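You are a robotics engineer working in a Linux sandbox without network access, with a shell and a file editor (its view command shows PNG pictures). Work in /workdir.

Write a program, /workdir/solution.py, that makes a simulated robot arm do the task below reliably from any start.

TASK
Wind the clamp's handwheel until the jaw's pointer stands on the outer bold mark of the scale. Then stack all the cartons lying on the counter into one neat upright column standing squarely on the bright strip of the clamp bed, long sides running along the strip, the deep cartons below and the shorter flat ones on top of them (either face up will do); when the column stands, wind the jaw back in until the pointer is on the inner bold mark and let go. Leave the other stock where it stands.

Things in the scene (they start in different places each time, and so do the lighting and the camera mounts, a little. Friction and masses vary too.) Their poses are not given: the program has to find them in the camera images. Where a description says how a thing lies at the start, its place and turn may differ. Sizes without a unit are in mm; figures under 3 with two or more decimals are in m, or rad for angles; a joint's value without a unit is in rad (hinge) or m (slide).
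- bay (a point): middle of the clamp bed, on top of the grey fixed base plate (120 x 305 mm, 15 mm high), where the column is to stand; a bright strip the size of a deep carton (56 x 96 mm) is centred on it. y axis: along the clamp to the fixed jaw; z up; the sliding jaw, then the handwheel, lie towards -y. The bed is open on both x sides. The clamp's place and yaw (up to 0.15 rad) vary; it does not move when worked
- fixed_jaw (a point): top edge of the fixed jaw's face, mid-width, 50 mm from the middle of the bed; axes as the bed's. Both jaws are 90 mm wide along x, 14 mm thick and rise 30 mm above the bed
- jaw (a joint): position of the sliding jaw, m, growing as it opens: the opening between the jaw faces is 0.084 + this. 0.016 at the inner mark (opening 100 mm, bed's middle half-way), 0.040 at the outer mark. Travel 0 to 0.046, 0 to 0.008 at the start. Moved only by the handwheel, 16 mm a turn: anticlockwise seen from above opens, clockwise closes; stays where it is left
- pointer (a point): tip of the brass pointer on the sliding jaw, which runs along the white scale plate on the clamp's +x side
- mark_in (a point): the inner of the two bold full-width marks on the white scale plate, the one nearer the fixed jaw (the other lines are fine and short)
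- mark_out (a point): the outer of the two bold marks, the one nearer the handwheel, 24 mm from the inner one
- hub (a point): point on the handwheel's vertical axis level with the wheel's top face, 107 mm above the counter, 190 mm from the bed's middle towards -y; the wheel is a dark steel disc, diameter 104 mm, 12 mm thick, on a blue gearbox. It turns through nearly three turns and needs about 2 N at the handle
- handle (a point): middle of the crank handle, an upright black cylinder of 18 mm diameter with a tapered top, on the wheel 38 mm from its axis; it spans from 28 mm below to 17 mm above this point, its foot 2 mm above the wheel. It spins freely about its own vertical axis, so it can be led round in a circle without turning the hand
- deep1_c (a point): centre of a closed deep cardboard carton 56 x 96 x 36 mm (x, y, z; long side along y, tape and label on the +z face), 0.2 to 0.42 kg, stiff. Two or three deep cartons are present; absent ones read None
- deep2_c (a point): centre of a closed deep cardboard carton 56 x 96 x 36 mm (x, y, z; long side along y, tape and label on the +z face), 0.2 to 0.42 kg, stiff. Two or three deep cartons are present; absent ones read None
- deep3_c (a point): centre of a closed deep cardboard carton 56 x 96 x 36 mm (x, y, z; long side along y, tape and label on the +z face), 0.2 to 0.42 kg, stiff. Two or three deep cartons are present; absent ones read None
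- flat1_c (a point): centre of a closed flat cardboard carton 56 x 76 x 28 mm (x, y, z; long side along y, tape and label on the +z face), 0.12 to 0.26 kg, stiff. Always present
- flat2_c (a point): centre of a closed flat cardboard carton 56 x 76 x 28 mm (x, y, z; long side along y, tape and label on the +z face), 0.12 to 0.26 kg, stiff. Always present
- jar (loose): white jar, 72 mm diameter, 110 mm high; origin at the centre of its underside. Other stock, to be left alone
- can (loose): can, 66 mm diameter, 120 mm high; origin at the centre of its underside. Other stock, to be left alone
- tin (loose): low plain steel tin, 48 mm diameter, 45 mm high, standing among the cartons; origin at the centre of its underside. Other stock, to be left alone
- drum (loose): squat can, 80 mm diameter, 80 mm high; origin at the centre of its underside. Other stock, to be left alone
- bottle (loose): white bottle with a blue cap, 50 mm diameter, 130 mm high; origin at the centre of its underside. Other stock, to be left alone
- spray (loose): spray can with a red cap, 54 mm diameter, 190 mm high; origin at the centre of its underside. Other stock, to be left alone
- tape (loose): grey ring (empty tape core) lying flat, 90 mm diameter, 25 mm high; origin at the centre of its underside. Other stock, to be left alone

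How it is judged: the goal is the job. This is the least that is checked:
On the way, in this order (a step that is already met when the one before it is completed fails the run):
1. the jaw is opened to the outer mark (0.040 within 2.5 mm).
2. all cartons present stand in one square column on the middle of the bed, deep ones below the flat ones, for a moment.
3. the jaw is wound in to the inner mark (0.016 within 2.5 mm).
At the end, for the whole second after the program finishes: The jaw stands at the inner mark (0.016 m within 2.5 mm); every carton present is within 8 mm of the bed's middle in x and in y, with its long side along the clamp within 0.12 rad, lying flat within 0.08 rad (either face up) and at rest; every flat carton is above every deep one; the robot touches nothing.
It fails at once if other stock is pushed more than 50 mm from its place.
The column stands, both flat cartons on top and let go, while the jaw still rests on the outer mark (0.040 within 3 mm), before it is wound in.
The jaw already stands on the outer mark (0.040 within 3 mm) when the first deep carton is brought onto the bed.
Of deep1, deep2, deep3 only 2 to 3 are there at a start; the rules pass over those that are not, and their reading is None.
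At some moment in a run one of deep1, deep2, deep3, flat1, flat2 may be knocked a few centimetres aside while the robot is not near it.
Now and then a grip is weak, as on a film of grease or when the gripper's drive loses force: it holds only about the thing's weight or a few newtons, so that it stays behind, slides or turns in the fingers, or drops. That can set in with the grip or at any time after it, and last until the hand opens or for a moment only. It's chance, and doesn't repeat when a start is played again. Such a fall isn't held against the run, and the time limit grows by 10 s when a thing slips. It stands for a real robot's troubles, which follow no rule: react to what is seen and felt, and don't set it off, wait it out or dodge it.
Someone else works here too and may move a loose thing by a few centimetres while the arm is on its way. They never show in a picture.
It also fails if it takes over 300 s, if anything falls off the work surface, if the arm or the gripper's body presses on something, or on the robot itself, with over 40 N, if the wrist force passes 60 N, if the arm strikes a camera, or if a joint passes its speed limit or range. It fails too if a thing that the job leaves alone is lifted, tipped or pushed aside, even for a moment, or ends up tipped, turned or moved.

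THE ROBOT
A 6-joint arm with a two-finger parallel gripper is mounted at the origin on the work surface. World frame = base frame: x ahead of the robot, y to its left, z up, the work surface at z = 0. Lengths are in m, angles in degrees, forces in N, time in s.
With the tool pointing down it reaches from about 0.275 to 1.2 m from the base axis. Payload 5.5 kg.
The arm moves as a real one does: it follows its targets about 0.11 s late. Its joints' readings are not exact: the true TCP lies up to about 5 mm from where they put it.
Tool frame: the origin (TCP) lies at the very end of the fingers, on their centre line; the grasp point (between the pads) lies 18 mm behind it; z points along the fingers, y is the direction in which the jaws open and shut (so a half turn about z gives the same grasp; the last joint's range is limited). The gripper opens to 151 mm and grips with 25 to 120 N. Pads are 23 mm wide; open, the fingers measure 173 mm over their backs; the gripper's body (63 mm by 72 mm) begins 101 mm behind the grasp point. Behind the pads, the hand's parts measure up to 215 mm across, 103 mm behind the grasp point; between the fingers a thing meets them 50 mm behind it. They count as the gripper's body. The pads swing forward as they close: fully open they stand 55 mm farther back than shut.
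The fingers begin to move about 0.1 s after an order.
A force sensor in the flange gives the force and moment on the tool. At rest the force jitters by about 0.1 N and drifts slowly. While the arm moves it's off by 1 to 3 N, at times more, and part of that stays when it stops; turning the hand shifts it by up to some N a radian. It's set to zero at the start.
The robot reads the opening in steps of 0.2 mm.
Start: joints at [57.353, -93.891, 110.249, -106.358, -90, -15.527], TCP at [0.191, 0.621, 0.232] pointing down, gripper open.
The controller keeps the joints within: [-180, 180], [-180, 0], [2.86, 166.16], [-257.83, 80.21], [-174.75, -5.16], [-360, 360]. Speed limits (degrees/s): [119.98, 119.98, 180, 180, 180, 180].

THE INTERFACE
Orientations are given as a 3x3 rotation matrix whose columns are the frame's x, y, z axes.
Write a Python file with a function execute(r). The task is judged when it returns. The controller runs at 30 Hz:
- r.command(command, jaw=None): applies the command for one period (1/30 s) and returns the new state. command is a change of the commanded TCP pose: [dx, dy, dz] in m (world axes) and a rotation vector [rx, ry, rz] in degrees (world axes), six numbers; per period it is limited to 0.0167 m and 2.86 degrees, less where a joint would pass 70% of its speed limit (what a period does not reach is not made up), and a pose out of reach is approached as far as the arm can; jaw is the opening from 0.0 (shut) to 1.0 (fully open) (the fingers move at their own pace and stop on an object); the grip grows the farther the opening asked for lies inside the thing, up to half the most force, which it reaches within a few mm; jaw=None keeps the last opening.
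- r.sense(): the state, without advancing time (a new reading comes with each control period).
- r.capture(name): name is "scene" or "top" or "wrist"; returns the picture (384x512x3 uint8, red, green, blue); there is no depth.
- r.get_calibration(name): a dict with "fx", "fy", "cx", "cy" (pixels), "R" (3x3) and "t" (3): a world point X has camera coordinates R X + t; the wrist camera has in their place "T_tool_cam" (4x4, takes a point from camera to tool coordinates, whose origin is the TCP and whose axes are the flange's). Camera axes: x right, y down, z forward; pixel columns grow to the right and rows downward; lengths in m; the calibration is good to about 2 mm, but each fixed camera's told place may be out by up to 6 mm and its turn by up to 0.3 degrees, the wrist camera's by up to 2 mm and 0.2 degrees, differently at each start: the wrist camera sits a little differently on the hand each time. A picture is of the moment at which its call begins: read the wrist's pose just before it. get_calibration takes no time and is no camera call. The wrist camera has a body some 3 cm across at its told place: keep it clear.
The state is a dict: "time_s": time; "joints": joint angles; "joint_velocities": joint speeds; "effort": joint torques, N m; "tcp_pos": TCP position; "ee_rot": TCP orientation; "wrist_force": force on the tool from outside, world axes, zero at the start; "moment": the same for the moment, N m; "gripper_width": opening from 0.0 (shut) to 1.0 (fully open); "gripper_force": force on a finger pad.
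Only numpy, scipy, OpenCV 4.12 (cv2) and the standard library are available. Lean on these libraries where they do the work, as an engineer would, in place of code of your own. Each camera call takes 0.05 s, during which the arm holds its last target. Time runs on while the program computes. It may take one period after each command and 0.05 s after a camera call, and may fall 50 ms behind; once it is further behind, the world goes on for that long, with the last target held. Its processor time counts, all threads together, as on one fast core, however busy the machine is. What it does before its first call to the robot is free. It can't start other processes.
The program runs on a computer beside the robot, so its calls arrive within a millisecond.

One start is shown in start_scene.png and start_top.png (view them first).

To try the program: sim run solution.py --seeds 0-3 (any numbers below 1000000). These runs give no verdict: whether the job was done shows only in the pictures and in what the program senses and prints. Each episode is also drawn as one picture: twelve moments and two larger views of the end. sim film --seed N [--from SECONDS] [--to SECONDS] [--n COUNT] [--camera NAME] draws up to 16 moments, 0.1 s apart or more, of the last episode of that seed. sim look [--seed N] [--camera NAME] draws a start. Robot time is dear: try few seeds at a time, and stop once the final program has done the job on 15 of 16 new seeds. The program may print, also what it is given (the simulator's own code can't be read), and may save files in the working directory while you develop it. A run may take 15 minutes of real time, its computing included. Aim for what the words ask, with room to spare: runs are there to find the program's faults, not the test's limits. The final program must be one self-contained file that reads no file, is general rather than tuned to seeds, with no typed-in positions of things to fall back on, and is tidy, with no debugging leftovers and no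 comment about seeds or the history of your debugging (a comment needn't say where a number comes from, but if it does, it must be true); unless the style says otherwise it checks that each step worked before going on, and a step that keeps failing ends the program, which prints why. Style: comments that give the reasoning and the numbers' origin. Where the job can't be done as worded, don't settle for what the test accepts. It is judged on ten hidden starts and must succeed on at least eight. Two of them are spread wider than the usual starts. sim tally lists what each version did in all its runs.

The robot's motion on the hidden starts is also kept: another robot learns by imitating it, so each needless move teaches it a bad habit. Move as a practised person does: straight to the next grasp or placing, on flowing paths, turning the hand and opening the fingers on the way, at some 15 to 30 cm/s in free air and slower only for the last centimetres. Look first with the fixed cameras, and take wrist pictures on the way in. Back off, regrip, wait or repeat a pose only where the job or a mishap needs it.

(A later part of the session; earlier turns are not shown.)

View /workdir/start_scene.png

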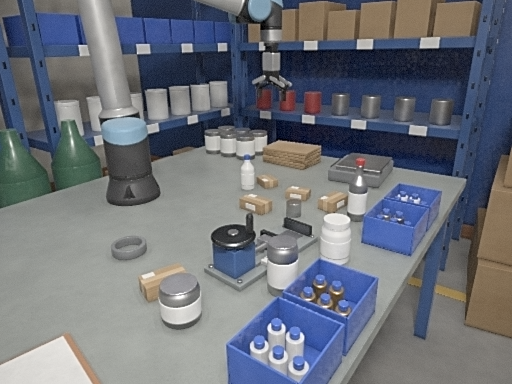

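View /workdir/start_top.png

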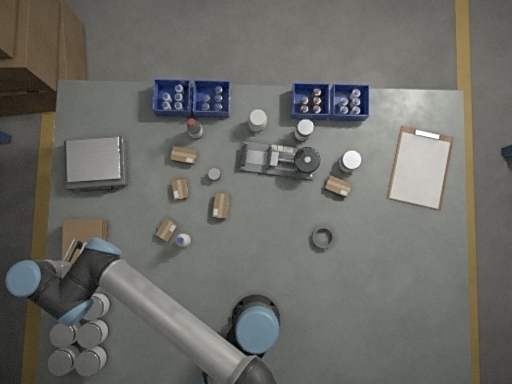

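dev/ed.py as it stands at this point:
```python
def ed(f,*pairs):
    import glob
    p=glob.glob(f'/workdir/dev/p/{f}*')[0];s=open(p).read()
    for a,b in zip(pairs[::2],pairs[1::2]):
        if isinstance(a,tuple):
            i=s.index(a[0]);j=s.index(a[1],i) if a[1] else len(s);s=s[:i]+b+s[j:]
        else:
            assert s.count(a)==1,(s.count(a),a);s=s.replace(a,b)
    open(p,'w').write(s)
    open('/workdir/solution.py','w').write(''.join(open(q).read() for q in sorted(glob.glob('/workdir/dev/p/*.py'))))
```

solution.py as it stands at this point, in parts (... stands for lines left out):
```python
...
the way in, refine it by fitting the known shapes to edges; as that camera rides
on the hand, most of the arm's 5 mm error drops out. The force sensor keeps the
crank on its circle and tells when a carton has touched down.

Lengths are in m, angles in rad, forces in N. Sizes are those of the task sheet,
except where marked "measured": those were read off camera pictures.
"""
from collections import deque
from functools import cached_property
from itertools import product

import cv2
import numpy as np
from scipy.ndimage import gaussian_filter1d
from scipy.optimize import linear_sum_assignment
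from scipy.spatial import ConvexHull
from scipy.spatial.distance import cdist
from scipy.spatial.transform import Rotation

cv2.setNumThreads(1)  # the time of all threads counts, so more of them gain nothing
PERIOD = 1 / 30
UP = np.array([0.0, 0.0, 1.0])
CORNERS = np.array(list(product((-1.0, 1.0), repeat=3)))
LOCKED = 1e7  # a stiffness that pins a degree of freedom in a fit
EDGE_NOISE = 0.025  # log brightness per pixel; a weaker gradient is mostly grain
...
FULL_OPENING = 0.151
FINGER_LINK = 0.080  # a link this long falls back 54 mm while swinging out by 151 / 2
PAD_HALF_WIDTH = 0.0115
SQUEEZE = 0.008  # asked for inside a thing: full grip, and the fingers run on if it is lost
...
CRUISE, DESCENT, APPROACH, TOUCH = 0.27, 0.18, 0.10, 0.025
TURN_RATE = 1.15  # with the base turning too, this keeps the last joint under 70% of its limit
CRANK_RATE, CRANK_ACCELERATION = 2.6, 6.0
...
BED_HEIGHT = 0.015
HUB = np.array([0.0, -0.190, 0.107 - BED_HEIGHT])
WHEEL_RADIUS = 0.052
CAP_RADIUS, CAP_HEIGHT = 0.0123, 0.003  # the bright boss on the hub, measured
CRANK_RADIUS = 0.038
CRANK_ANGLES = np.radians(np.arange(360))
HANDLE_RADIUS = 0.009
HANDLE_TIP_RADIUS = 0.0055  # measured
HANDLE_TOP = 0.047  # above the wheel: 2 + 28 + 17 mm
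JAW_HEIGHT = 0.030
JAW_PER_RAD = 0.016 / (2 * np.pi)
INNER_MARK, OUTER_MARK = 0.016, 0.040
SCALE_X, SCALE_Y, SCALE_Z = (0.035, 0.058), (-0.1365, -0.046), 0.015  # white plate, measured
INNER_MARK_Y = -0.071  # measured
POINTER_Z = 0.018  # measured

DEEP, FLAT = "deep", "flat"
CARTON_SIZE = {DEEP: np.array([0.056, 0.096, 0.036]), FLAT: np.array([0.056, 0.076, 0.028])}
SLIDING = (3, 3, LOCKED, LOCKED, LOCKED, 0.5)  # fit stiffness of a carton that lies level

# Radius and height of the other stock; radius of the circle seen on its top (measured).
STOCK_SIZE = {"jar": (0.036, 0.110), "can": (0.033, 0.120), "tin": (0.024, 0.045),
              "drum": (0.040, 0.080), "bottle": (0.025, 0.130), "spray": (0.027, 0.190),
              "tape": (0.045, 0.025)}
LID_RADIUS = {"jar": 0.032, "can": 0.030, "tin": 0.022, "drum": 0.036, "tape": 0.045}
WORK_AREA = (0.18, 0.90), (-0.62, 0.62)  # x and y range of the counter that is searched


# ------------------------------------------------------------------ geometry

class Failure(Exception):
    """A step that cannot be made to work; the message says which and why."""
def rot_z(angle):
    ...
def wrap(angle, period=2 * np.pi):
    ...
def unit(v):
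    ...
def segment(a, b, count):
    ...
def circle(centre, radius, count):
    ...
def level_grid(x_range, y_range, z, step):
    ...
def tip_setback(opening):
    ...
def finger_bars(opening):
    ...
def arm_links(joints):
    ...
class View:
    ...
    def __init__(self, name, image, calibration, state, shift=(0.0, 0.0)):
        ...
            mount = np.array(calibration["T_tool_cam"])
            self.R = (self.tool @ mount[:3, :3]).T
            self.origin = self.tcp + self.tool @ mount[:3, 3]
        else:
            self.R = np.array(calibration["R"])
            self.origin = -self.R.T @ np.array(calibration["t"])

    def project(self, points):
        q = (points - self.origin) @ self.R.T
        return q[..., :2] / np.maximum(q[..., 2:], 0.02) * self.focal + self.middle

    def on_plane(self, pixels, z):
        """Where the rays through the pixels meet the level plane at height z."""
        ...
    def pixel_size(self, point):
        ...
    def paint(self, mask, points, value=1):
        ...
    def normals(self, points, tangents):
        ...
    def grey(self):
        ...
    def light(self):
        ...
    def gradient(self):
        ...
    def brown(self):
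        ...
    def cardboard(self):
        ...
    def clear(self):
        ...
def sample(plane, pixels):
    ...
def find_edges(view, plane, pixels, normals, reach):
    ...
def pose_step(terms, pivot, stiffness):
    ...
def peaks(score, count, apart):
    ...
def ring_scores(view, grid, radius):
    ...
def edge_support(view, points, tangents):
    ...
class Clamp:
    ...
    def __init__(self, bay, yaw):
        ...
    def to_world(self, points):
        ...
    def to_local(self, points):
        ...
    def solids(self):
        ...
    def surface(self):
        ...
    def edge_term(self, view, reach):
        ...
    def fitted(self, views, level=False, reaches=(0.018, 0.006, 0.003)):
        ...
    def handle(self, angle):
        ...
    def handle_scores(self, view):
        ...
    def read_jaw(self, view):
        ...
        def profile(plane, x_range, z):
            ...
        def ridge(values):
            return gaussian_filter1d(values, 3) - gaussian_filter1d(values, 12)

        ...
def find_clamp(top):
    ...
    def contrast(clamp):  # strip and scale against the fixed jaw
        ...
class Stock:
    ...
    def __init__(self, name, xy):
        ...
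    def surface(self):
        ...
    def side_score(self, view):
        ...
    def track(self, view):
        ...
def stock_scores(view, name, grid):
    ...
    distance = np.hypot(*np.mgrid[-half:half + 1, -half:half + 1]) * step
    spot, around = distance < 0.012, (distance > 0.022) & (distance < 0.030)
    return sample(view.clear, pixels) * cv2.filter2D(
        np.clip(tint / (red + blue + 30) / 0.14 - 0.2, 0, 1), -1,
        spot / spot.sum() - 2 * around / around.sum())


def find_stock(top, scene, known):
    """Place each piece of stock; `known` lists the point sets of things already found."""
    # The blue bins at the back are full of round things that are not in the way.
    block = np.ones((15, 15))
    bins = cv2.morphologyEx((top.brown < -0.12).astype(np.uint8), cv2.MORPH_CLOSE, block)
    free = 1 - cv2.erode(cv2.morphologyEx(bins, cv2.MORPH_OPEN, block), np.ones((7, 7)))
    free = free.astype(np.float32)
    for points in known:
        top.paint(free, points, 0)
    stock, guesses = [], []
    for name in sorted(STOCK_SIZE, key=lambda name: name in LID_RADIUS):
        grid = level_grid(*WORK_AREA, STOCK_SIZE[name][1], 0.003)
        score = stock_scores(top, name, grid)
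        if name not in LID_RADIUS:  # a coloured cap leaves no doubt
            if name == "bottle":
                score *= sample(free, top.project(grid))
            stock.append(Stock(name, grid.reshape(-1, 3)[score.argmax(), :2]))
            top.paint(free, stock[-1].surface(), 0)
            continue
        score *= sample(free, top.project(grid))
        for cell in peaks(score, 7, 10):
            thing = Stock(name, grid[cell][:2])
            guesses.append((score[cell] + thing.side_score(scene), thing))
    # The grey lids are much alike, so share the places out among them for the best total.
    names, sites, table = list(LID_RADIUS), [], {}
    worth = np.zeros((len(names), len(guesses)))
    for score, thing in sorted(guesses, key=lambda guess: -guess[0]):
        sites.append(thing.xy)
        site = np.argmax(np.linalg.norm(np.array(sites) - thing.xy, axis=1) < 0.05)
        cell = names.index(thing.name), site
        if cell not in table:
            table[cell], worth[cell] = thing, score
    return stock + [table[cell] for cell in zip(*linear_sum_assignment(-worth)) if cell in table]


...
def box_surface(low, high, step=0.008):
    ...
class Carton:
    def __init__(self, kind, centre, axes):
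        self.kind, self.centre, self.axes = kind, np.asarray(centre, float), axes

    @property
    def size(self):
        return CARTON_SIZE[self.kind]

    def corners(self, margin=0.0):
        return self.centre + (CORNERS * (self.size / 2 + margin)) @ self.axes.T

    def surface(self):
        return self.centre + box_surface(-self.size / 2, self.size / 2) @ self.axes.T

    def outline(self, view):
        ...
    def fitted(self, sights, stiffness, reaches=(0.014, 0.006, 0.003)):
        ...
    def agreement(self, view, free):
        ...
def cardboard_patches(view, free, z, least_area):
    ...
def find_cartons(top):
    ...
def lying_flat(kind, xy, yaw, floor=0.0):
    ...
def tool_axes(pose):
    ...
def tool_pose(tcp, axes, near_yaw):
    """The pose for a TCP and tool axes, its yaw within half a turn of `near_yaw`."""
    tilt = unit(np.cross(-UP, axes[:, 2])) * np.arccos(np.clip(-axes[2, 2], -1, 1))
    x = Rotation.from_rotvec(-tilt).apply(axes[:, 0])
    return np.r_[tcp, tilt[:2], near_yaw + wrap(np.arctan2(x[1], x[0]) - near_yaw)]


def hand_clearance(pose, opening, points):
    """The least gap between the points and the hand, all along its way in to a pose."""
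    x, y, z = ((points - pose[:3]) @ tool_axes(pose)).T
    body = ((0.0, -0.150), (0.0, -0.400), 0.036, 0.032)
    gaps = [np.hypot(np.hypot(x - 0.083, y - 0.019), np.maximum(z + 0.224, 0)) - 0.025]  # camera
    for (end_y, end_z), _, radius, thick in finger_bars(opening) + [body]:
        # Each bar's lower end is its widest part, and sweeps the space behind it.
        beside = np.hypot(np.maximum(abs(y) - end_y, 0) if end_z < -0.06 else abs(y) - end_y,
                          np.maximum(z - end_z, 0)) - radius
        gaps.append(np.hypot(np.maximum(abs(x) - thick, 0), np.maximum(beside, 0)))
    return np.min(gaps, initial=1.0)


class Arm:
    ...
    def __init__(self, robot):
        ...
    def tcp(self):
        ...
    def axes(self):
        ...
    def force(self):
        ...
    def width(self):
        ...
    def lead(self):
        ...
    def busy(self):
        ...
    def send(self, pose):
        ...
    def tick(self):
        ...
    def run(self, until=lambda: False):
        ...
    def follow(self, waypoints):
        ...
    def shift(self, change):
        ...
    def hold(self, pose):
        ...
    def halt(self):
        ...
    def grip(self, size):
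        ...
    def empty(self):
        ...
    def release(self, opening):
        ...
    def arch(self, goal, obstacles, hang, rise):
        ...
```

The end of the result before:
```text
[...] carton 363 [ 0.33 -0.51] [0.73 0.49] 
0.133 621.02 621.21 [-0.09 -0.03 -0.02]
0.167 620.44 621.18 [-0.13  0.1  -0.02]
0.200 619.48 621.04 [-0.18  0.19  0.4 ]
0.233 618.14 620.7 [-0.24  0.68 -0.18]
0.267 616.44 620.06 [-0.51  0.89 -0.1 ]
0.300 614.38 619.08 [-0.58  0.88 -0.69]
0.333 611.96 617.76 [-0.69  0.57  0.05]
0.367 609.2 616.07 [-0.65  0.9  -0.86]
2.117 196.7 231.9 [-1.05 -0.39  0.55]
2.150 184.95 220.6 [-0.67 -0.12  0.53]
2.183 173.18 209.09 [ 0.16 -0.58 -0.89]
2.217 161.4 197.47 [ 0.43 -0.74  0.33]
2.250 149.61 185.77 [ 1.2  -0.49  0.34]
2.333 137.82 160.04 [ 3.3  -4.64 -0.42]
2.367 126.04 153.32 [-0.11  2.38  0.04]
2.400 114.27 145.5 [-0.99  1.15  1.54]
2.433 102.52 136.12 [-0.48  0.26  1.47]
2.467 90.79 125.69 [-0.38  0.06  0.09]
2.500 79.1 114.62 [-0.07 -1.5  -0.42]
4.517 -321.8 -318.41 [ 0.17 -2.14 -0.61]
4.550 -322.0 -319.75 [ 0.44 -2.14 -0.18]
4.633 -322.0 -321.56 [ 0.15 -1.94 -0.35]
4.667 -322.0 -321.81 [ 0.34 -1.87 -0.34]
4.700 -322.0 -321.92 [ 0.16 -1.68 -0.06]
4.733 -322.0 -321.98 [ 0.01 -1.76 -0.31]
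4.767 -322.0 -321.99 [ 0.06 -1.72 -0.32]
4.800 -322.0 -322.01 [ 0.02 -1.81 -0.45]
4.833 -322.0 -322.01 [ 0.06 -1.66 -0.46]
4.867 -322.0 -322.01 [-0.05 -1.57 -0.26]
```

```bash
cd /workdir/dev; cat > p/60_world.py <<'E'


# ------------------------------------------------------------------ what lies where

class World:
    """What is known of the scene, kept up to date from the pictures."""

    def __init__(self, robot):
        self.robot = robot
        self.calibration = {name: robot.get_calibration(name) for name in ("top", "scene", "wrist")}
        self.shift = {name: np.zeros(2) for name in self.calibration}
        top, scene = self.look("top"), self.look("scene")
        self.clamp = find_clamp(top)
        self.cartons = find_cartons(top)
        self.align(scene)
        self.stock = find_stock(top, scene, [self.clamp.surface()]
                                + [carton.corners() for carton in self.cartons])
        self.bins = find_bins(top)
        self.handle_evidence = self.clamp.handle_scores(scene)
        self.jaw_readings = []

    def look(self, name):
        state = self.robot.sense()
        return View(name, self.robot.capture(name), self.calibration[name], state, self.shift[name])

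    def align(self, scene):
        """Shift the side picture onto what the top camera saw: their errors differ."""
        drawn = self.drawn(scene, self.cartons).astype(np.float32)
        overlap = cv2.matchTemplate(scene.cardboard.astype(np.float32), drawn[12:-12, 12:-12],
                                    cv2.TM_CCORR)
        shift = np.array(cv2.minMaxLoc(cv2.GaussianBlur(overlap, (0, 0), 1.5))[3]) - 12.0
        told = scene.middle
        for reach in (4, 2, 2):
            scene.middle = told + shift
            _, _, normals, offsets, weights = self.clamp.edge_term(scene, reach)
            weights = np.sqrt(weights / (1 + (2 * offsets / reach) ** 2))
            shift += np.linalg.lstsq(normals * weights[:, None], offsets * weights, rcond=None)[0]
        scene.middle, self.shift["scene"] = told + shift, shift

    def refine_clamp(self, views):
        """Take the clamp's pose from wrist pictures, and bring all else into that frame."""
        clamp, found = self.clamp.fitted(views)
        if found > 0.65:
            change = clamp.bay - self.clamp.bay
            for name in ("top", "scene"):
                view = View(name, None, self.calibration[name], self.robot.sense())
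                self.shift[name] += view.project(self.clamp.bay) - view.project(clamp.bay)
            for carton in self.cartons:
                carton.centre = carton.centre + change
            for thing in self.stock:
                thing.xy = thing.xy + change[:2]
            self.bins, self.clamp = self.bins + change, clamp
        return found > 0.65

    @property
    def floor(self):
        """The counter's height as the arm's readings have it."""
        return self.clamp.bay[2] - BED_HEIGHT

    def others(self, carton):
        return [other for other in self.cartons if other is not carton]

    def obstacles(self, but=None):
        things = [self.clamp] + self.stock + self.others(but)
        return np.vstack([thing.surface() for thing in things] + [self.bins])

    def slot(self, kind, below, clamp=None):
        """Where a carton belongs on top of those `below` it."""
        clamp = clamp or self.clamp
        spot = clamp.to_world((0, COLUMN_Y, sum(carton.size[2] for carton in below)))
        return lying_flat(kind, spot, clamp.yaw, spot[2])

    def due(self, column):
        return DEEP if len(column) < sum(c.kind == DEEP for c in self.cartons) else FLAT

    def column(self):
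        """The cartons that stand as they should, from the bed up."""
        column = []
        for carton in sorted(self.cartons, key=lambda carton: carton.centre[2]):
            slot = self.slot(self.due(column), column)
            error = abs((carton.centre - slot.centre) @ slot.axes)
            if (carton.kind == slot.kind and (error < (0.005, 0.005, 0.010)).all()
                    and carton.level and abs(carton.axes[:, 1] @ slot.axes[:, 0]) < 0.07):
                column.append(carton)
        return column

    def on_bed(self, carton):
        """Whether it lies where the column goes, or the fingers beside the column."""
        x, y, _ = abs(self.clamp.to_local(carton.surface())).T
        return ((x < 0.052) & (y < 0.056)).any()

    @staticmethod
    def drawn(view, cartons, margin=0.0):
        mask = np.zeros(view.image.shape[:2], np.uint8)
        for carton in cartons:
            view.paint(mask, carton.corners(margin))
        return mask

    def unhidden(self, view, spot):
        """1 where neither robot, stock nor clamp stands in front of a spot."""
        mask = view.clear.copy()
        bodies = [thing.surface()[::3] for thing in self.stock]
        bodies += [self.clamp.to_world(np.where(CORNERS < 0, *box)) for box in self.clamp.solids()[1:]]
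        for body in bodies:
            distances = np.linalg.norm(np.array([body.mean(0), spot])[:, :2] - view.origin[:2], axis=1)
            if distances[0] < distances[1] and body[:, 2].max() > spot[2] - 0.02:
                view.paint(mask, body, 0)
        return mask

    def sight(self, view, carton):
        """The view, and the pixels of it in which this carton's outline could show."""
        others = self.drawn(view, self.others(carton), 0.002)
        return view, self.unhidden(view, carton.centre) * (1 - others)

    def track(self, carton, view):
        """Follow a carton that lies as it did, though perhaps pushed aside.

        True if found, False if not, None if too little of its place is in view.
        """
        sight = self.sight(view, carton)
        if carton.agreement(*sight)[1] < 0.6:
            return None
        patches = cardboard_patches(*sight, carton.centre[2], 0.001) if carton.level else []
        guesses = [carton] + [Carton(carton.kind, spot, axes) for spot, yaw in patches
                              if np.linalg.norm(spot - carton.centre) < 0.10
                              for axes in (rot_z(yaw), carton.axes)]
        best, most = None, 0.84 if view.name == "wrist" else 0.74
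        for guess in guesses:
            fit = guess.fitted([sight], SLIDING)
            overlap, seen = fit.agreement(*sight)
            if overlap > most and seen > 0.6:
                best, most = fit, overlap
                if np.linalg.norm(fit.centre - carton.centre) < 0.006:
                    break
        if best:
            carton.take_pose(best)
        return best is not None

    def faults(self, view, cartons):
        """Those of the cartons whose place is bare or has cardboard beside it that none explains."""
        stray = view.cardboard * (1 - self.drawn(view, self.cartons, 0.006)) * (view.clear > 0)
        stray = cv2.morphologyEx(stray, cv2.MORPH_OPEN, np.ones((2, 2)))
        faulty = []
        for carton in cartons:
            area = view.pixel_size(carton.centre) ** 2
            inside = self.drawn(view, [carton], -0.004) * self.unhidden(view, carton.centre)
            bare = (inside * (1 - view.cardboard)).sum()
            beside = (stray * self.drawn(view, [carton], 0.016)).sum()
            # The two labels take up to about 1200 mm2 of a carton's outline.
            if (bare * area > 0.0014 and bare > 0.45 * inside.sum()) or beside * area > 0.00025:
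                faulty.append(carton)
        return faulty

    def explain(self, views, spot, lost=None):
        """After a mishap near `spot`, move cartons until they account for all the views.

        Each round tries many poses for the cartons in doubt and keeps the one
        change that most reduces the area in which model and pictures disagree.
        """
        for _ in self.cartons:
            doubtful = {c for view in views for c in self.faults(view, self.cartons)}
            doubtful = [lost] if lost else [c for c in self.cartons if c in doubtful]
            strays = self.stray_points(views, spot, self.others(lost))
            trials = [(*self.best_pose(carton, views, strays), carton) for carton in doubtful]
            gain, pose, carton = max(trials, key=lambda trial: trial[0], default=(0, None, None))
            if gain > 0.0002:
                carton.take_pose(pose)
            elif not lost:
                return
            lost = None

    def stray_points(self, views, spot, cartons):
        """Middles of the lumps of space that look like cardboard but are none of the cartons."""
        x, y = spot[:2]
        cells = np.stack([level_grid((x - 0.24, x + 0.24), (y - 0.24, y + 0.24), z, 0.008)
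                          for z in np.arange(self.floor + 0.006, 0.22, 0.008)])
        possible, votes = True, 0
        for view in views:
            pixels = view.project(cells)
            card = cv2.morphologyEx(view.cardboard, cv2.MORPH_CLOSE, np.ones((5, 5))) * view.clear
            possible &= sample(np.maximum(card, 1 - self.unhidden(view, spot)), pixels) > 0.5
            votes += sample(card * (2 - self.drawn(view, cartons, 0.004)), pixels) > 1.5
        votes = votes * possible
        labels, count = label(votes >= np.clip(votes.max(), 1, 2))
        weight = np.bincount(labels.ravel(), (votes ** 3).ravel())[1:]
        return [cells[labels == k + 1].mean(0) for k in np.argsort(-weight)[:min(count, 2)]]

    def best_pose(self, carton, views, strays):
        """The pose that suits the views best, and the area (m2) by which it beats the old one."""
        rest = [1 - self.drawn(view, self.others(carton)) for view in views]
        below = self.obstacles(carton)
        trials = []
        for spot in [carton.centre] + strays:
            sights = [(view, self.unhidden(view, spot) * free) for view, free in zip(views, rest)]
            # Covering cardboard counts for a pose, covering the visibly bare against it.
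            worth = [np.where(view.cardboard, view.clear * free, -sight[1])
                     for view, free, sight in zip(views, rest, sights)]

            def merit(pose):
                return np.mean([cv2.sumElems(w * self.drawn(view, [pose]))[0]
                                * view.pixel_size(spot) ** 2 for view, w in zip(views, worth)])

            if spot is carton.centre:
                before = merit(carton)
            way = (spot - carton.centre) * (1, 1, 0)
            fits = [Carton(carton.kind, carton.centre + share * way, carton.axes)
                    .fitted(sights, SLIDING) for share in (0.4, 0.7, 1.0)]
            for up, yaw in product(range(3), np.radians([0, 45, 90, 135])):
                axes = rot_z(yaw) @ np.roll(np.eye(3), up + 1, axis=1)
                middle = np.append(spot[:2], self.floor + carton.size[up] / 2)
                fits.append(Carton(carton.kind, middle, axes).fitted(sights, SLIDING, WIDE_SEARCH))
                fits.append(Carton(carton.kind, spot, axes).fitted(sights, RAISED, WIDE_SEARCH))
            fits = sorted(((merit(fit), fit) for fit in fits), key=lambda trial: -trial[0])
            # It may lean on something; a freer fit always does a little better, so handicap it.
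            leaning = [fit.fitted(sights, LEANING, WIDE_SEARCH) for _, fit in fits[:8]]
            fits += [(0.96 * merit(fit), fit) for fit in leaning]
            trials += [(value - before, fit) for value, fit in fits if fit.can_rest(self.floor, below)]
        return max(trials, key=lambda trial: trial[0], default=(0, None))

    def free_spot(self, carton):
        """The nearest place on the counter with room for the hand all round a carton."""
        points = self.obstacles(carton)[::3, :2]
        # Stay among the things seen, where the counter is known to be bare and in reach.
        low, high = np.percentile([thing.xy for thing in self.stock], (0, 100), axis=0)
        spots = level_grid(*zip(low, high), self.floor, 0.02).reshape(-1, 3)
        spots = spots[np.linalg.norm(spots[:, :2], axis=1) > 0.42]
        room = np.minimum(cdist(spots[:, :2], points).min(1), 0.12)
        return spots[np.argmax(room - 0.05 * np.linalg.norm(spots - carton.centre, axis=1))]


class Grasp:
    """A way to hold a carton, fixed in the carton's own frame."""

    def __init__(self, carton, across, slide, pitch, gap):
        self.carton, self.across, self.pitch = carton, across, pitch
        self.slide, self.size = slide, carton.size[across]
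        self.opening = self.size + 2 * gap
        # Best is the middle of the long sides, from straight above, with room to spare.
        self.cost = 4 * across + 100 * abs(slide) + 8 * abs(pitch) + 300 * (GAPS[0] - gap)

    def pose(self, near_yaw):
        axes = self.carton.axes
        jaws = axes[:, self.across]
        down = -axes[:, 2] * (1 if axes[2, 2] > -0.3 else -1)
        along = np.cross(jaws, down)
        fingers = np.cos(self.pitch) * down + np.sin(self.pitch) * along
        # The pads' corners stop 7 mm short of the face it is to stand on: the arm may be 5 mm out.
        depth = ((self.carton.size[2] / 2 - 0.007 - PAD_HALF_WIDTH * abs(np.sin(self.pitch)))
                 / abs(np.cos(self.pitch)))
        tcp = self.carton.centre + self.slide * along + (depth + tip_setback(self.size)) * fingers
        pose = tool_pose(tcp, np.c_[np.cross(jaws, fingers), jaws, fingers], near_yaw)
        pose[5] = near_yaw + wrap(pose[5] - near_yaw, np.pi)
        return pose


def choose_grasp(world, carton, barred=()):
    """The cheapest grasp that keeps the hand clear of everything else; None if there is none."""
    points = world.obstacles(carton)
    points = points[np.linalg.norm((points - carton.centre)[:, :2], axis=1)
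                    < (0.14 if carton.level else 0.3)]
    # One that stands on edge is taken aslant, and the hand tilts the other way to lay it flat.
    slants = np.radians([-45, -25, 25, 45, -135, 135])
    best = None
    for pitches in ([0.0], slants):
        grasps = [Grasp(carton, *how) for how in product(
            (0, 1), (0, -0.01, 0.01, -0.02, 0.02), pitches, GAPS)]
        for grasp in sorted(grasps, key=lambda grasp: grasp.cost):
            if best and grasp.cost > best.cost:
                break
            pose = grasp.pose(0.0)
            if (grasp.across in barred or np.linalg.norm(pose[3:5]) > 0.9
                    or abs(grasp.slide) > carton.size[1 - grasp.across] / 2 - 0.017
                    or lowest_finger(pose, grasp.opening) < world.floor + 0.003):
                continue
            room = hand_clearance(pose, grasp.opening, points)
            grasp.cost += 800 * max(0.012 - room, 0)
            if room > 0.003 and (not best or grasp.cost < best.cost):
                best = grasp
        if best:
            return best
    return None
E
cat > p/70_job.py <<'E'


# ------------------------------------------------------------------ the job

class Mishap(Exception):
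    """Something is not as expected near a spot; `lost` is a carton known to have moved."""

    def __init__(self, what, spot, lost=None):
        super().__init__(what)
        self.spot, self.lost = np.array(spot), lost


class Job:
    def __init__(self, robot):
        self.world = World(robot)
        self.arm = Arm(robot)
        self.clamp_views = []
        self.jaw = None
        self.barred = {}  # carton: the ways across it on which the fingers met something

    def say(self, text):
        print(f"{self.arm.state['time_s']:6.1f} s  {text}")

    def run(self):
        for _ in range(3):
            self.wind(OUTER_MARK)
            self.stack()
            view = self.wind(INNER_MARK)
            try:
                self.check_column([view, self.world.look("scene")])
            except Mishap as mishap:
                self.recover(mishap)
                continue
            self.arm.follow([(self.arm.lead + lift(0.07), DESCENT)])
            self.arm.run()
            return self.say("the column stands and the jaw is on the inner mark")
        raise Failure("the column does not stay in place while the jaw is wound in")

    def travel(self, above, goal=None, load=None, rise=0.05):
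        """Set off over the obstacles to `above`, and on from there to `goal` more slowly."""
        hang = 0.0 if load is None else max(self.arm.tcp[2] - load.corners()[:, 2].min(), 0)
        # A load gets 15 mm more, in case it sags in a weak grip.
        path = self.arm.arch(above, self.world.obstacles(load), hang + 0.015 * bool(load), rise)
        self.arm.follow(path + ([] if goal is None else [(goal, APPROACH)]))

    def run_to_within(self, distance):
        """Go on until the hand is that near the path's end."""
        arm = self.arm
        end = (arm.waypoints[-1][0] if arm.waypoints else arm.lead)[:3]
        arm.run(lambda: np.linalg.norm(arm.tcp - end) < distance and arm.path_left() < distance)

    def descend(self, size):
        """Finish the path and close on a thing of that size; False if the hand meets something."""
        arm = self.arm
        unloaded = arm.force
        while arm.busy:
            if (unloaded - arm.force) @ arm.axes[:, 2] > BUMP:
                arm.halt()
                return False
            if not arm.waypoints and np.linalg.norm((arm.lead - arm.sent)[:3]) < 0.002:
                arm.opening = size - SQUEEZE  # the fingers start 0.1 s late, as the arm arrives
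            arm.tick()
        return True

    # ---- the handwheel

    def wind(self, mark):
        """Wind the pointer onto a mark and let go. Returns the wrist picture that shows it there."""
        arm, world = self.arm, self.world
        for _ in range(5):
            angle = self.take_handle()
            for _ in range(3):
                if angle is None:
                    break
                angle = self.crank(angle, (mark - self.jaw) / JAW_PER_RAD)
                view = world.look("wrist")
                reading = world.clamp.read_jaw(view)
                if reading is None:
                    self.say("the pointer cannot be read")
                    break
                self.jaw = reading
                self.say(f"pointer at {1000 * reading:.1f} mm, wanted at {1000 * mark:.0f}")
                if abs(reading - mark) < 0.0012:
                    arm.release(HANDLE_OPENING)
                    return view
            arm.release(HANDLE_OPENING)
            world.handle_evidence = world.clamp.handle_scores(world.look("scene"))
        raise Failure("the pointer cannot be brought onto its mark")

    def take_handle(self):
        """Grip the handle. Returns the crank's angle, or None after a miss."""
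        arm, world = self.arm, self.world

        def pose():
            # With the camera on the clamp's +x side, its wide view takes in scale and bed.
            foot = world.clamp.handle(CRANK_ANGLES[world.handle_evidence.argmax()])
            return np.r_[foot + 0.012 * UP, 0, 0, world.clamp.yaw]

        first = self.jaw is None
        goal, readings = pose(), []
        self.travel(goal + lift(0.06), goal, rise=0.0 if arm.tcp[2] > 0.21 else 0.05)
        arm.run(lambda: arm.tcp[2] > 0.21 or arm.path_left() < 0.15)  # clear of what it let go
        arm.opening = HANDLE_OPENING
        for distance in (0.30, 0.21, 0.13) if first else (0.13,):
            self.run_to_within(distance)
            view = world.look("wrist")
            if first and world.refine_clamp(self.clamp_views[-2:] + [view]):
                self.clamp_views.append(view)
            arm.tick()
            world.handle_evidence += world.clamp.handle_scores(view)
            readings.append(world.clamp.read_jaw(view))
            change, goal = pose() - goal, pose()
            if np.linalg.norm(change[:3]) < 0.1 * distance:
                arm.shift(change)
            else:
                self.travel(goal + lift(0.06), goal, rise=0.0)
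        readings = [reading for reading in readings if reading is not None]
        if first:
            if not (readings and self.clamp_views):
                raise Failure("the wrist camera cannot make out the clamp and its pointer")
            self.jaw = np.mean(readings[-2:])
        self.run_to_within(0.06)
        if self.descend(2 * HANDLE_RADIUS) and arm.grip(2 * HANDLE_RADIUS):
            return CRANK_ANGLES[world.handle_evidence.argmax()]
        self.say("missed the handle")
        return None

    def crank(self, angle, turn):
        """Lead the handle round by `turn`. Returns its new angle, or None if it got away.

        The hub is known to a millimetre or two and the arm is stiff, so the
        circle gives way to the force along the crank arm.
        """
        arm, clamp = self.arm, self.world.clamp
        start, unloaded = arm.lead, arm.force
        give, rate, done, held = np.zeros(3), 0.0, 0.0, True
        while done < abs(turn):
            rate = min(rate + CRANK_ACCELERATION * PERIOD, CRANK_RATE,
                       np.sqrt(2 * CRANK_ACCELERATION * (abs(turn) - done)))
            done = min(done + rate * PERIOD, abs(turn))
            load = arm.force - unloaded
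            if arm.empty() or np.linalg.norm(load) > 35:
                arm.halt()
                self.say("the handle slipped out" if arm.empty() else "the wheel binds")
                held = False
                break
            outward = unit((arm.tcp - clamp.to_world(HUB)) * (1, 1, 0))
            pull = load @ outward
            give += 2e-5 * (pull - np.clip(pull, -2, 2)) * outward  # 2 N may be the sensor's error
            way = clamp.handle(angle + np.sign(turn) * done) - clamp.handle(angle) + give
            arm.hold(start + np.r_[way, 0, 0, 0])
        for _ in range(3):  # the arm's lag
            arm.tick()
        angle += np.sign(turn) * done
        self.jaw += np.sign(turn) * done * JAW_PER_RAD
        self.world.handle_evidence = np.exp(-(wrap(CRANK_ANGLES - angle) / 0.15) ** 2)
        return angle if held else None

    # ---- the cartons

    def stack(self):
        mishaps = 0
        while len(self.world.column()) < len(self.world.cartons):
            try:
                grasp = self.pick(self.next_carton())
                self.place(grasp)
            except Mishap as mishap:
                mishaps += 1
                if mishaps > 12:
                    raise Failure(f"too many mishaps; the last: {mishap}") from mishap
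                self.recover(mishap)
            if self.arm.state["time_s"] > 280:
                raise Failure("the column is not finished and time has run out")

    def next_carton(self):
        """Whatever clutters the bed, from the top down; else the handiest of the kind that is due."""
        world = self.world
        column = world.column()
        loose = [carton for carton in world.cartons if carton not in column]
        wanted = ([carton for carton in loose if world.on_bed(carton)]
                  or [carton for carton in loose if carton.kind == world.due(column)])
        wanted += [carton for carton in loose if any(carton.rests_on(low) for low in wanted)]
        wanted = [low for low in wanted if not any(carton.rests_on(low) for carton in loose)]
        grasps = [choose_grasp(world, carton, self.barred.get(carton, ())) for carton in wanted]
        if not any(grasps):  # then a neighbour may have to make room
            grasps = [choose_grasp(world, carton) for carton in loose if any(
                np.linalg.norm(carton.centre - other.centre) < 0.12 for other in wanted)]
        if not any(grasps):
            raise Failure("no carton that is due can be gripped without touching other things")

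        def effort(grasp):  # the lowest carton fits between the jaws only if held by its sides
            way = np.linalg.norm(grasp.carton.centre - self.arm.tcp)
            return 0.02 * grasp.cost + way + (grasp.across and not column)

        return min(filter(None, grasps), key=effort)

    def grasp_pose(self, grasp):
        """Of the two like ways round, the one with less turning, both now and at the clamp."""
        now = self.arm.lead[5]
        pose = grasp.pose(now)
        there = self.world.clamp.yaw + (0 if grasp.across else np.pi / 2)

        def turning(yaw):
            placed = yaw + wrap(there - yaw, np.pi)
            return abs(yaw - now) + 0.6 * abs(placed)  # the wheel is worked at a yaw near zero

        pose[5] = min(pose[5] + np.pi * np.arange(-1, 2), key=turning)
        return pose

    def pick(self, grasp):
        """Go and grip a carton, watching it on the way in. Returns the grasp used."""
        arm, world, carton = self.arm, self.world, grasp.carton

        def set_off(rise):
            above = goal - np.r_[0.05 * tool_axes(goal)[:, 2], 0, 0, 0]
            self.travel(above, goal, rise=rise)

        goal = self.grasp_pose(grasp)
        clear = min(arm.tcp[2] + 0.04, 0.21)
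        set_off(0.0 if arm.tcp[2] > 0.21 else 0.05)
        arm.run(lambda: arm.tcp[2] > clear)
        arm.opening = grasp.opening
        # The second picture is as late as still leaves room to stop above the carton.
        distances, seen = deque([0.17, 0.085]), False
        for _ in range(8):
            distance = distances.popleft()
            self.run_to_within(distance)
            view = world.look("wrist")
            found = world.track(carton, view)
            seen = seen or bool(found) or not carton.level or world.on_bed(carton)
            if (found is False and carton.level) or not (seen or distances):
                arm.halt()
                raise Mishap("a carton is not where it was", carton.centre, carton)
            for thing in world.stock:
                if np.linalg.norm(thing.xy - carton.centre[:2]) < 0.17:
                    arm.tick()
                    thing.track(view)
            arm.tick()
            if hand_clearance(grasp.pose(goal[5]), grasp.opening, world.obstacles(carton)) < 0.005:
                grasp = choose_grasp(world, carton, self.barred.get(carton, ()))
                if not grasp:
                    arm.halt()
                    raise Mishap("there is no room for the fingers", carton.centre)
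                arm.opening = grasp.opening
            change = grasp.pose(goal[5]) - goal
            goal = goal + change
            if np.linalg.norm(change[:3]) < 0.07 * distance and abs(change[5]) < 0.12:
                arm.shift(change)
            else:
                self.say("the carton or its neighbours have moved; aiming anew")
                if not distances:
                    arm.halt()
                set_off(0.0)
                distances = deque([0.085])
            if not distances:
                break
        else:
            arm.halt()
            raise Mishap("a carton keeps moving", carton.centre, carton)
        if not self.descend(grasp.size):
            self.barred[carton] = (grasp.across,)
            raise Mishap("the fingers met something", carton.centre, carton)
        # The fingers take a moment to close: time enough to see that the column is still fit.
        column = world.column()
        views = [world.look(name) for name in ("scene", "top")] if column else []
        if not arm.grip(grasp.size):
            arm.release(grasp.opening)
            raise Mishap("the fingers missed the carton", carton.centre, carton)
        try:
            self.check_column(views)
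        except Mishap:
            arm.release(grasp.opening)
            raise
        self.barred.pop(carton, None)
        return grasp

    def place(self, grasp):
        """Carry the gripped carton to the column, or to a free spot if it cannot go there yet."""
        arm, world, carton = self.arm, self.world, grasp.carton
        column = world.column()
        # Its pose in the tool frame; the pads have centred it between them.
        held = Carton(carton.kind, (carton.centre - arm.tcp) @ arm.axes * (1, 0, 1),
                      tool_axes(arm.lead).T @ carton.axes)
        bed_clear = not any(world.on_bed(c) for c in world.others(carton) if c not in column)
        mishap = None
        if (bed_clear and carton.kind == world.due(column) and grasp.pitch == 0
                and (column or grasp.across == 0)):
            mishap = self.carry(grasp, held, world.slot(carton.kind, column), column)
            if not mishap:
                self.say(f"{carton.kind} carton set on the column")
                return self.check_after_placing(carton)
        spot = world.free_spot(carton)
        jaws = arm.axes[:, 1]
        yaw = np.arctan2(jaws[1], jaws[0]) + grasp.across * np.pi / 2
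        self.carry(grasp, held, lying_flat(carton.kind, spot, yaw, world.floor))
        self.say(f"{carton.kind} carton laid flat on the counter")
        if mishap:
            raise mishap

    def carry(self, grasp, held, slot, column=None):
        """Set the carton down at `slot`; but return a Mishap instead if it must not go on `column`."""
        arm, world, carton = self.arm, self.world, grasp.carton

        def pose():
            """The hand's pose with the carton in the slot, whichever way round turns it least."""
            turns = [slot.axes * (a, b, a * b) @ held.axes.T for a, b in product((1, -1), repeat=2)]
            axes = max(turns, key=lambda axes: np.trace(axes.T @ heading) - 9 * axes[2, 2])
            return tool_pose(slot.centre - axes @ held.centre, axes, arm.lead[5])

        def set_off(rise):
            near = goal + lift(0.008)
            if column == []:
                # In place it has only 2 mm to the fixed jaw: pass that jaw's top further off.
                aside = np.r_[-0.007 * slot.axes[:, 1], 0, 0, 0]
                self.travel(goal + aside + lift(0.055), goal + aside + lift(0.020), carton, rise)
                arm.waypoints.append((near, APPROACH / 2))
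            else:
                self.travel(goal + lift(0.04), near, carton, rise)
            arm.waypoints.append((goal - lift(0.010), TOUCH))

        def dropped():
            if arm.empty():
                arm.halt()
                raise Mishap("the carton slipped out of the fingers", carton.centre, carton)
            carton.centre, carton.axes = arm.tcp + arm.axes @ held.centre, arm.axes @ held.axes

        heading = arm.axes
        goal = pose()
        heading = tool_axes(goal)
        set_off(0.05)
        if column is not None:
            # Look before the column is behind the carton, while its outline still shows.
            arm.run(lambda: dropped() or (arm.path_left() < 0.25
                                          and np.linalg.norm((arm.tcp - goal[:3])[:2]) < 0.11))
            view = world.look("wrist")
            if self.check_hold(held, carton, view) > 0.5:
                return Mishap("the carton turned in the fingers", slot.centre)
            if column:
                arm.tick()
                dropped()
                try:
                    self.check_column([world.look("scene")], carton)
                except Mishap as mishap:
                    arm.halt()
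                    return mishap
            else:
                arm.run(lambda: dropped() or np.linalg.norm(arm.tcp - goal[:3]) < 0.09)
                slot = world.slot(carton.kind, column, self.bed_from_here(carton))
            change, goal = pose() - goal, pose()
            if np.linalg.norm(change[:3]) < 0.008:
                arm.shift(change)
            else:
                set_off(0.0)
        arm.run(lambda: dropped() or (arm.path_left() < 0.08
                                      and np.linalg.norm(arm.tcp - goal[:3]) < 0.05))
        # The sensor wanders with every move, so compare with a moment ago.
        forces = deque([arm.force[2]], 12)
        while arm.busy and arm.force[2] - np.median(forces) < TOUCHDOWN:
            forces.append(arm.force[2])
            arm.tick()
            dropped()
        arm.halt()
        if arm.tcp[2] - goal[2] > 0.024 and column is not None:
            return Mishap("the carton met something on its way down", slot.centre)
        carton.take_pose(slot)
        room = hand_clearance(arm.lead, grasp.size + 2 * GAPS[0], world.obstacles(carton))
        arm.release(grasp.size + 2 * GAPS[0 if room > 0.006 else -1])
        return None

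    def check_hold(self, held, carton, view):
        """Measure how the carton has slid or turned between the pads. Returns the turn."""
        _, free = self.world.sight(view, carton)
        view = view.from_tool()
        fits = [Carton(held.kind, held.centre, Rotation.from_rotvec((0, pitch, 0)).as_matrix()
                       @ held.axes) for pitch in (0.0, -0.5, 0.5)]
        if held.agreement(view, free)[0] > 0.88:
            fits = fits[:1]
        fit = max((fit.fitted([(view, free)], BETWEEN_PADS) for fit in fits),
                  key=lambda fit: fit.agreement(view, free)[0])
        turn = Rotation.from_matrix(fit.axes @ held.axes.T).magnitude()
        slid = np.linalg.norm(fit.centre - held.centre)
        (before, _), (after, seen) = held.agreement(view, free), fit.agreement(view, free)
        if seen < 0.4 or after < before + 0.03 or (turn < 0.1 and slid < 0.004):
            return 0.0
        self.say(f"the carton has slid {1000 * slid:.0f} mm and turned {turn:.2f} rad in the fingers")
        held.centre, held.axes = fit.centre * (1, 0, 1), fit.axes
        return turn

    def bed_from_here(self, carton):
        """The clamp seen past the held carton: the camera's error is then the same for both."""
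        view = self.world.look("wrist")
        view.paint(view.clear, carton.corners(0.004), 0)
        clamp, found = self.world.clamp.fitted([view], level=True, reaches=(0.007, 0.003))
        return clamp if found > 0.65 else self.world.clamp

    def check_column(self, views, held=None):
        column = [carton for carton in self.world.column() if carton is not held]
        for view in views:
            if held:
                view.paint(view.clear, held.corners(0.015), 0)
            if self.world.faults(view, column):
                raise Mishap("the column is not as it was built", self.world.clamp.bay)

    def check_after_placing(self, carton):
        """While the fingers finish opening, look at the column and at the cartons still to come."""
        world = self.world
        top = world.look("top")
        column = world.column()
        for other in world.cartons:
            if other not in column and other.level and world.track(other, top) is False:
                raise Mishap("a carton is not where it was", other.centre, other)
        self.check_column([world.look("wrist")])

    def recover(self, mishap):
        """Rise, and look the place over from several sides."""
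        self.say(f"{mishap}; looking again")
        arm, world = self.arm, self.world
        height = max([0.22] + [carton.centre[2] + 0.1 for carton in world.column()])
        goal = np.r_[mishap.spot[:2], height, 0, 0, arm.lead[5]]
        goal[:3] -= 0.04 * tool_axes(goal)[:, 0]  # the camera then looks straight down on it
        goal[:2] *= max(1, 0.36 / np.linalg.norm(goal[:2]))
        self.travel(goal)
        arm.run()
        views = [world.look(name) for name in ("wrist", "scene", "top")]
        for thing in world.stock:
            thing.track(views[0])
        world.explain(views, mishap.spot, mishap.lost)


def execute(r):
    try:
        Job(r).run()
    except Failure as failure:
        print(f"Stopped: {failure}")
E
python3 - <<'E'
from ed import ed
ed('10',"gaussian_filter1d","gaussian_filter1d, label",
"from collections import deque\n","from collections import deque\nfrom copy import copy\n",
"\n# Speeds","""GAPS = (0.012, 0.008, 0.005)  # between an open pad and the carton, as room allows
HANDLE_OPENING = 0.050
BUMP, TOUCHDOWN = 10.0, 5.0  # forces that count as contact; in motion the sensor is out by 3 N

# Speeds""",
("SLIDING =","\n# Radius and"),'''COLUMN_Y = -0.001  # a deep carton has 2 mm to either jaw; lean away from the one that is there

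# Stiffness of a carton's x, y, z and three turns in a fit, by the way it is free to move.
SLIDING = (3, 3, LOCKED, LOCKED, LOCKED, 0.5)
RAISED = (30, 30, 30, LOCKED, LOCKED, 0.5)
LEANING = (30, 30, 30, 3, 3, 3)
BETWEEN_PADS = (100, 100, 100, LOCKED, 3, LOCKED)
WIDE_SEARCH = (0.025, 0.014, 0.007, 0.004)
''')
ed('20',"    def project(",'''    def from_tool(self):
        """The same picture, for points given in the tool frame."""
        view = copy(self)
        view.brown, view.clear = self.brown, self.clear  # these two need the world frame
        view.R, view.origin = self.R @ self.tool, (self.origin - self.tcp) @ self.tool
        return view

    def project(''')
ed('40',"    def corners(",'''    @property
    def level(self):
        return abs(self.axes[2, 2]) > 0.995

    def take_pose(self, other):
        self.centre, self.axes = other.centre, other.axes

    def depth(self, points):
        """How far inside it each point lies; negative outside."""
        return (self.size / 2 - abs((points - self.centre) @ self.axes)).min(1)

    def rests_on(self, other):
        return (self.centre[2] > other.centre[2] + 0.008
                and other.depth(self.surface() - 0.012 * UP).max() > 0.003)

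    def can_rest(self, floor, points):
        """Whether it neither cuts into the counter or the points, nor floats above them."""
        bottom = self.corners()[:, 2].min() - floor
        return (bottom > -0.005 and self.depth(points).max() < 0.008
                and (bottom < 0.005 or self.depth(points + 0.008 * UP).max() > 0))

    def corners(''',
("def find_stock","    for points in known"),'''def bin_mask(top):
    """The big blue bins at the back of the counter."""
    block = np.ones((15, 15))
    blue = cv2.morphologyEx((top.brown < -0.12).astype(np.uint8), cv2.MORPH_CLOSE, block)
    return cv2.morphologyEx(blue, cv2.MORPH_OPEN, block)


def find_bins(top):
    """Points on the bins' rims: at rim height, with both rim and foot inside the blue."""
    rims = level_grid(*WORK_AREA, BIN_HEIGHT, 0.01)
    mask = bin_mask(top)
    return rims[(sample(mask, top.project(rims)) & sample(mask, top.project(rims * (1, 1, 0)))) > 0]


def find_stock(top, scene, known):
    """Place each piece of stock; `known` lists the point sets of things already found."""
    # The bins are full of round things that are not in the way.
    free = 1 - cv2.erode(bin_mask(top), np.ones((7, 7))).astype(np.float32)
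''')
ed('10',"WORK_AREA =","BIN_HEIGHT = 0.10  # a generous guess\nWORK_AREA =")
ed('50',"def hand_clearance",'''def lift(height):
    return np.array([0, 0, height, 0, 0, 0])


def lowest_finger(pose, opening):
    """The height of the fingers' lowest corner."""
    corners = [(x * thick, y * (end[0] + radius), end[1] + 0.004)
               for (end, _, radius, thick), x, y in product(finger_bars(opening), (-1, 1), (-1, 1))]
    return pose[2] + min(np.array(corners) @ tool_axes(pose)[2])


def hand_clearance''',"    def send(",'''    def path_left(self):
        """The way still ahead of the running point, a turn counted by the time it takes."""
        steps = np.diff([self.lead] + [pose for pose, _ in self.waypoints], axis=0)
        return np.maximum(np.linalg.norm(steps[:, :3], axis=1),
                          np.linalg.norm(steps[:, 3:], axis=1) * CRUISE / TURN_RATE).sum()

    def send(''')
E
cat > wrap.py <<'E'

# ---- development recorder
import pickle as _pk, hashlib as _h, traceback as _tb, sys as _sys
np.set_printoptions(precision=4,suppress=True,linewidth=160)
class _Rec:
    def __init__(s,r): s.r=r;s.ev=[];s.cal={n:r.get_calibration(n) for n in('top','scene','wrist')};s.hook=None
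    def get_calibration(s,n): return s.cal[n]
    def sense(s): x=s.r.sense();s.ev.append(('s',x));return x
    def capture(s,n): st=s.r.sense();x=s.r.capture(n);s.ev.append(('c',x,n,st));return x
    def command(s,c,jaw=None):
        if s.hook: c,jaw=s.hook(s,c,jaw)
        x=s.r.command(c,jaw);f=_sys._getframe(1);names=[]
        while f: names.append(f.f_code.co_name);f=f.f_back
        s.ev.append(('m',x,c,jaw,[n for n in names if n in('crank','take_handle','pick','carry','recover','descend','grip','release')]));return x
_exec=execute
HOOK=None
def execute(r):
    q=_Rec(r);q.hook=HOOK;name=_h.md5(q.cal['top']['t'].tobytes()).hexdigest()[:4];print('log',name)
    try:_exec(q)
    except Exception:print(_tb.format_exc())
    finally:_pk.dump((q.cal,q.ev),open(f'dev/logs/{name}.pkl','wb'))
E
mkdir -p logs; cat > go.sh <<'E'
cd /workdir; cat solution.py dev/wrap.py $2 > dev/rec.py; sim run dev/rec.py --seeds $1 > dev/last.txt; cat dev/last.txt >> dev/all.txt
awk '/^seed .*:/{s=$2;sub(":","",s)} /^ *log /{system("mv dev/logs/"$2".pkl dev/logs/s"s".pkl")}' dev/last.txt; grep -v '^ *log \|printed:' dev/last.txt
E
sh go.sh 1
```

```text
seed 1: ran (50.42 s, 0.27 s of it while the program computed)
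  peaks (forces smoothed over 0.04 s; joint_speed as a share of its limit): {'wrist_N': 46.8, 'joint_speed': 0.51}; upsets: ['deep3 knocked at 44.2 s']
      10.1 s  pointer at 40.2 mm, wanted at 40
      16.7 s  deep carton set on the column
      22.4 s  deep carton set on the column
      27.2 s  the carton has slid 6 mm and turned 0.03 rad in the fingers
      28.7 s  deep carton set on the column
      33.6 s  flat carton set on the column
      39.5 s  the carton has slid 10 mm and turned 0.02 rad in the fingers
      41.0 s  flat carton set on the column
      48.0 s  pointer at 17.0 mm, wanted at 16
      49.0 s  the column stands and the jaw is on the inner mark
seed 1 drawn, picture: /workdir/pics/film_10_1.png
1 run
```

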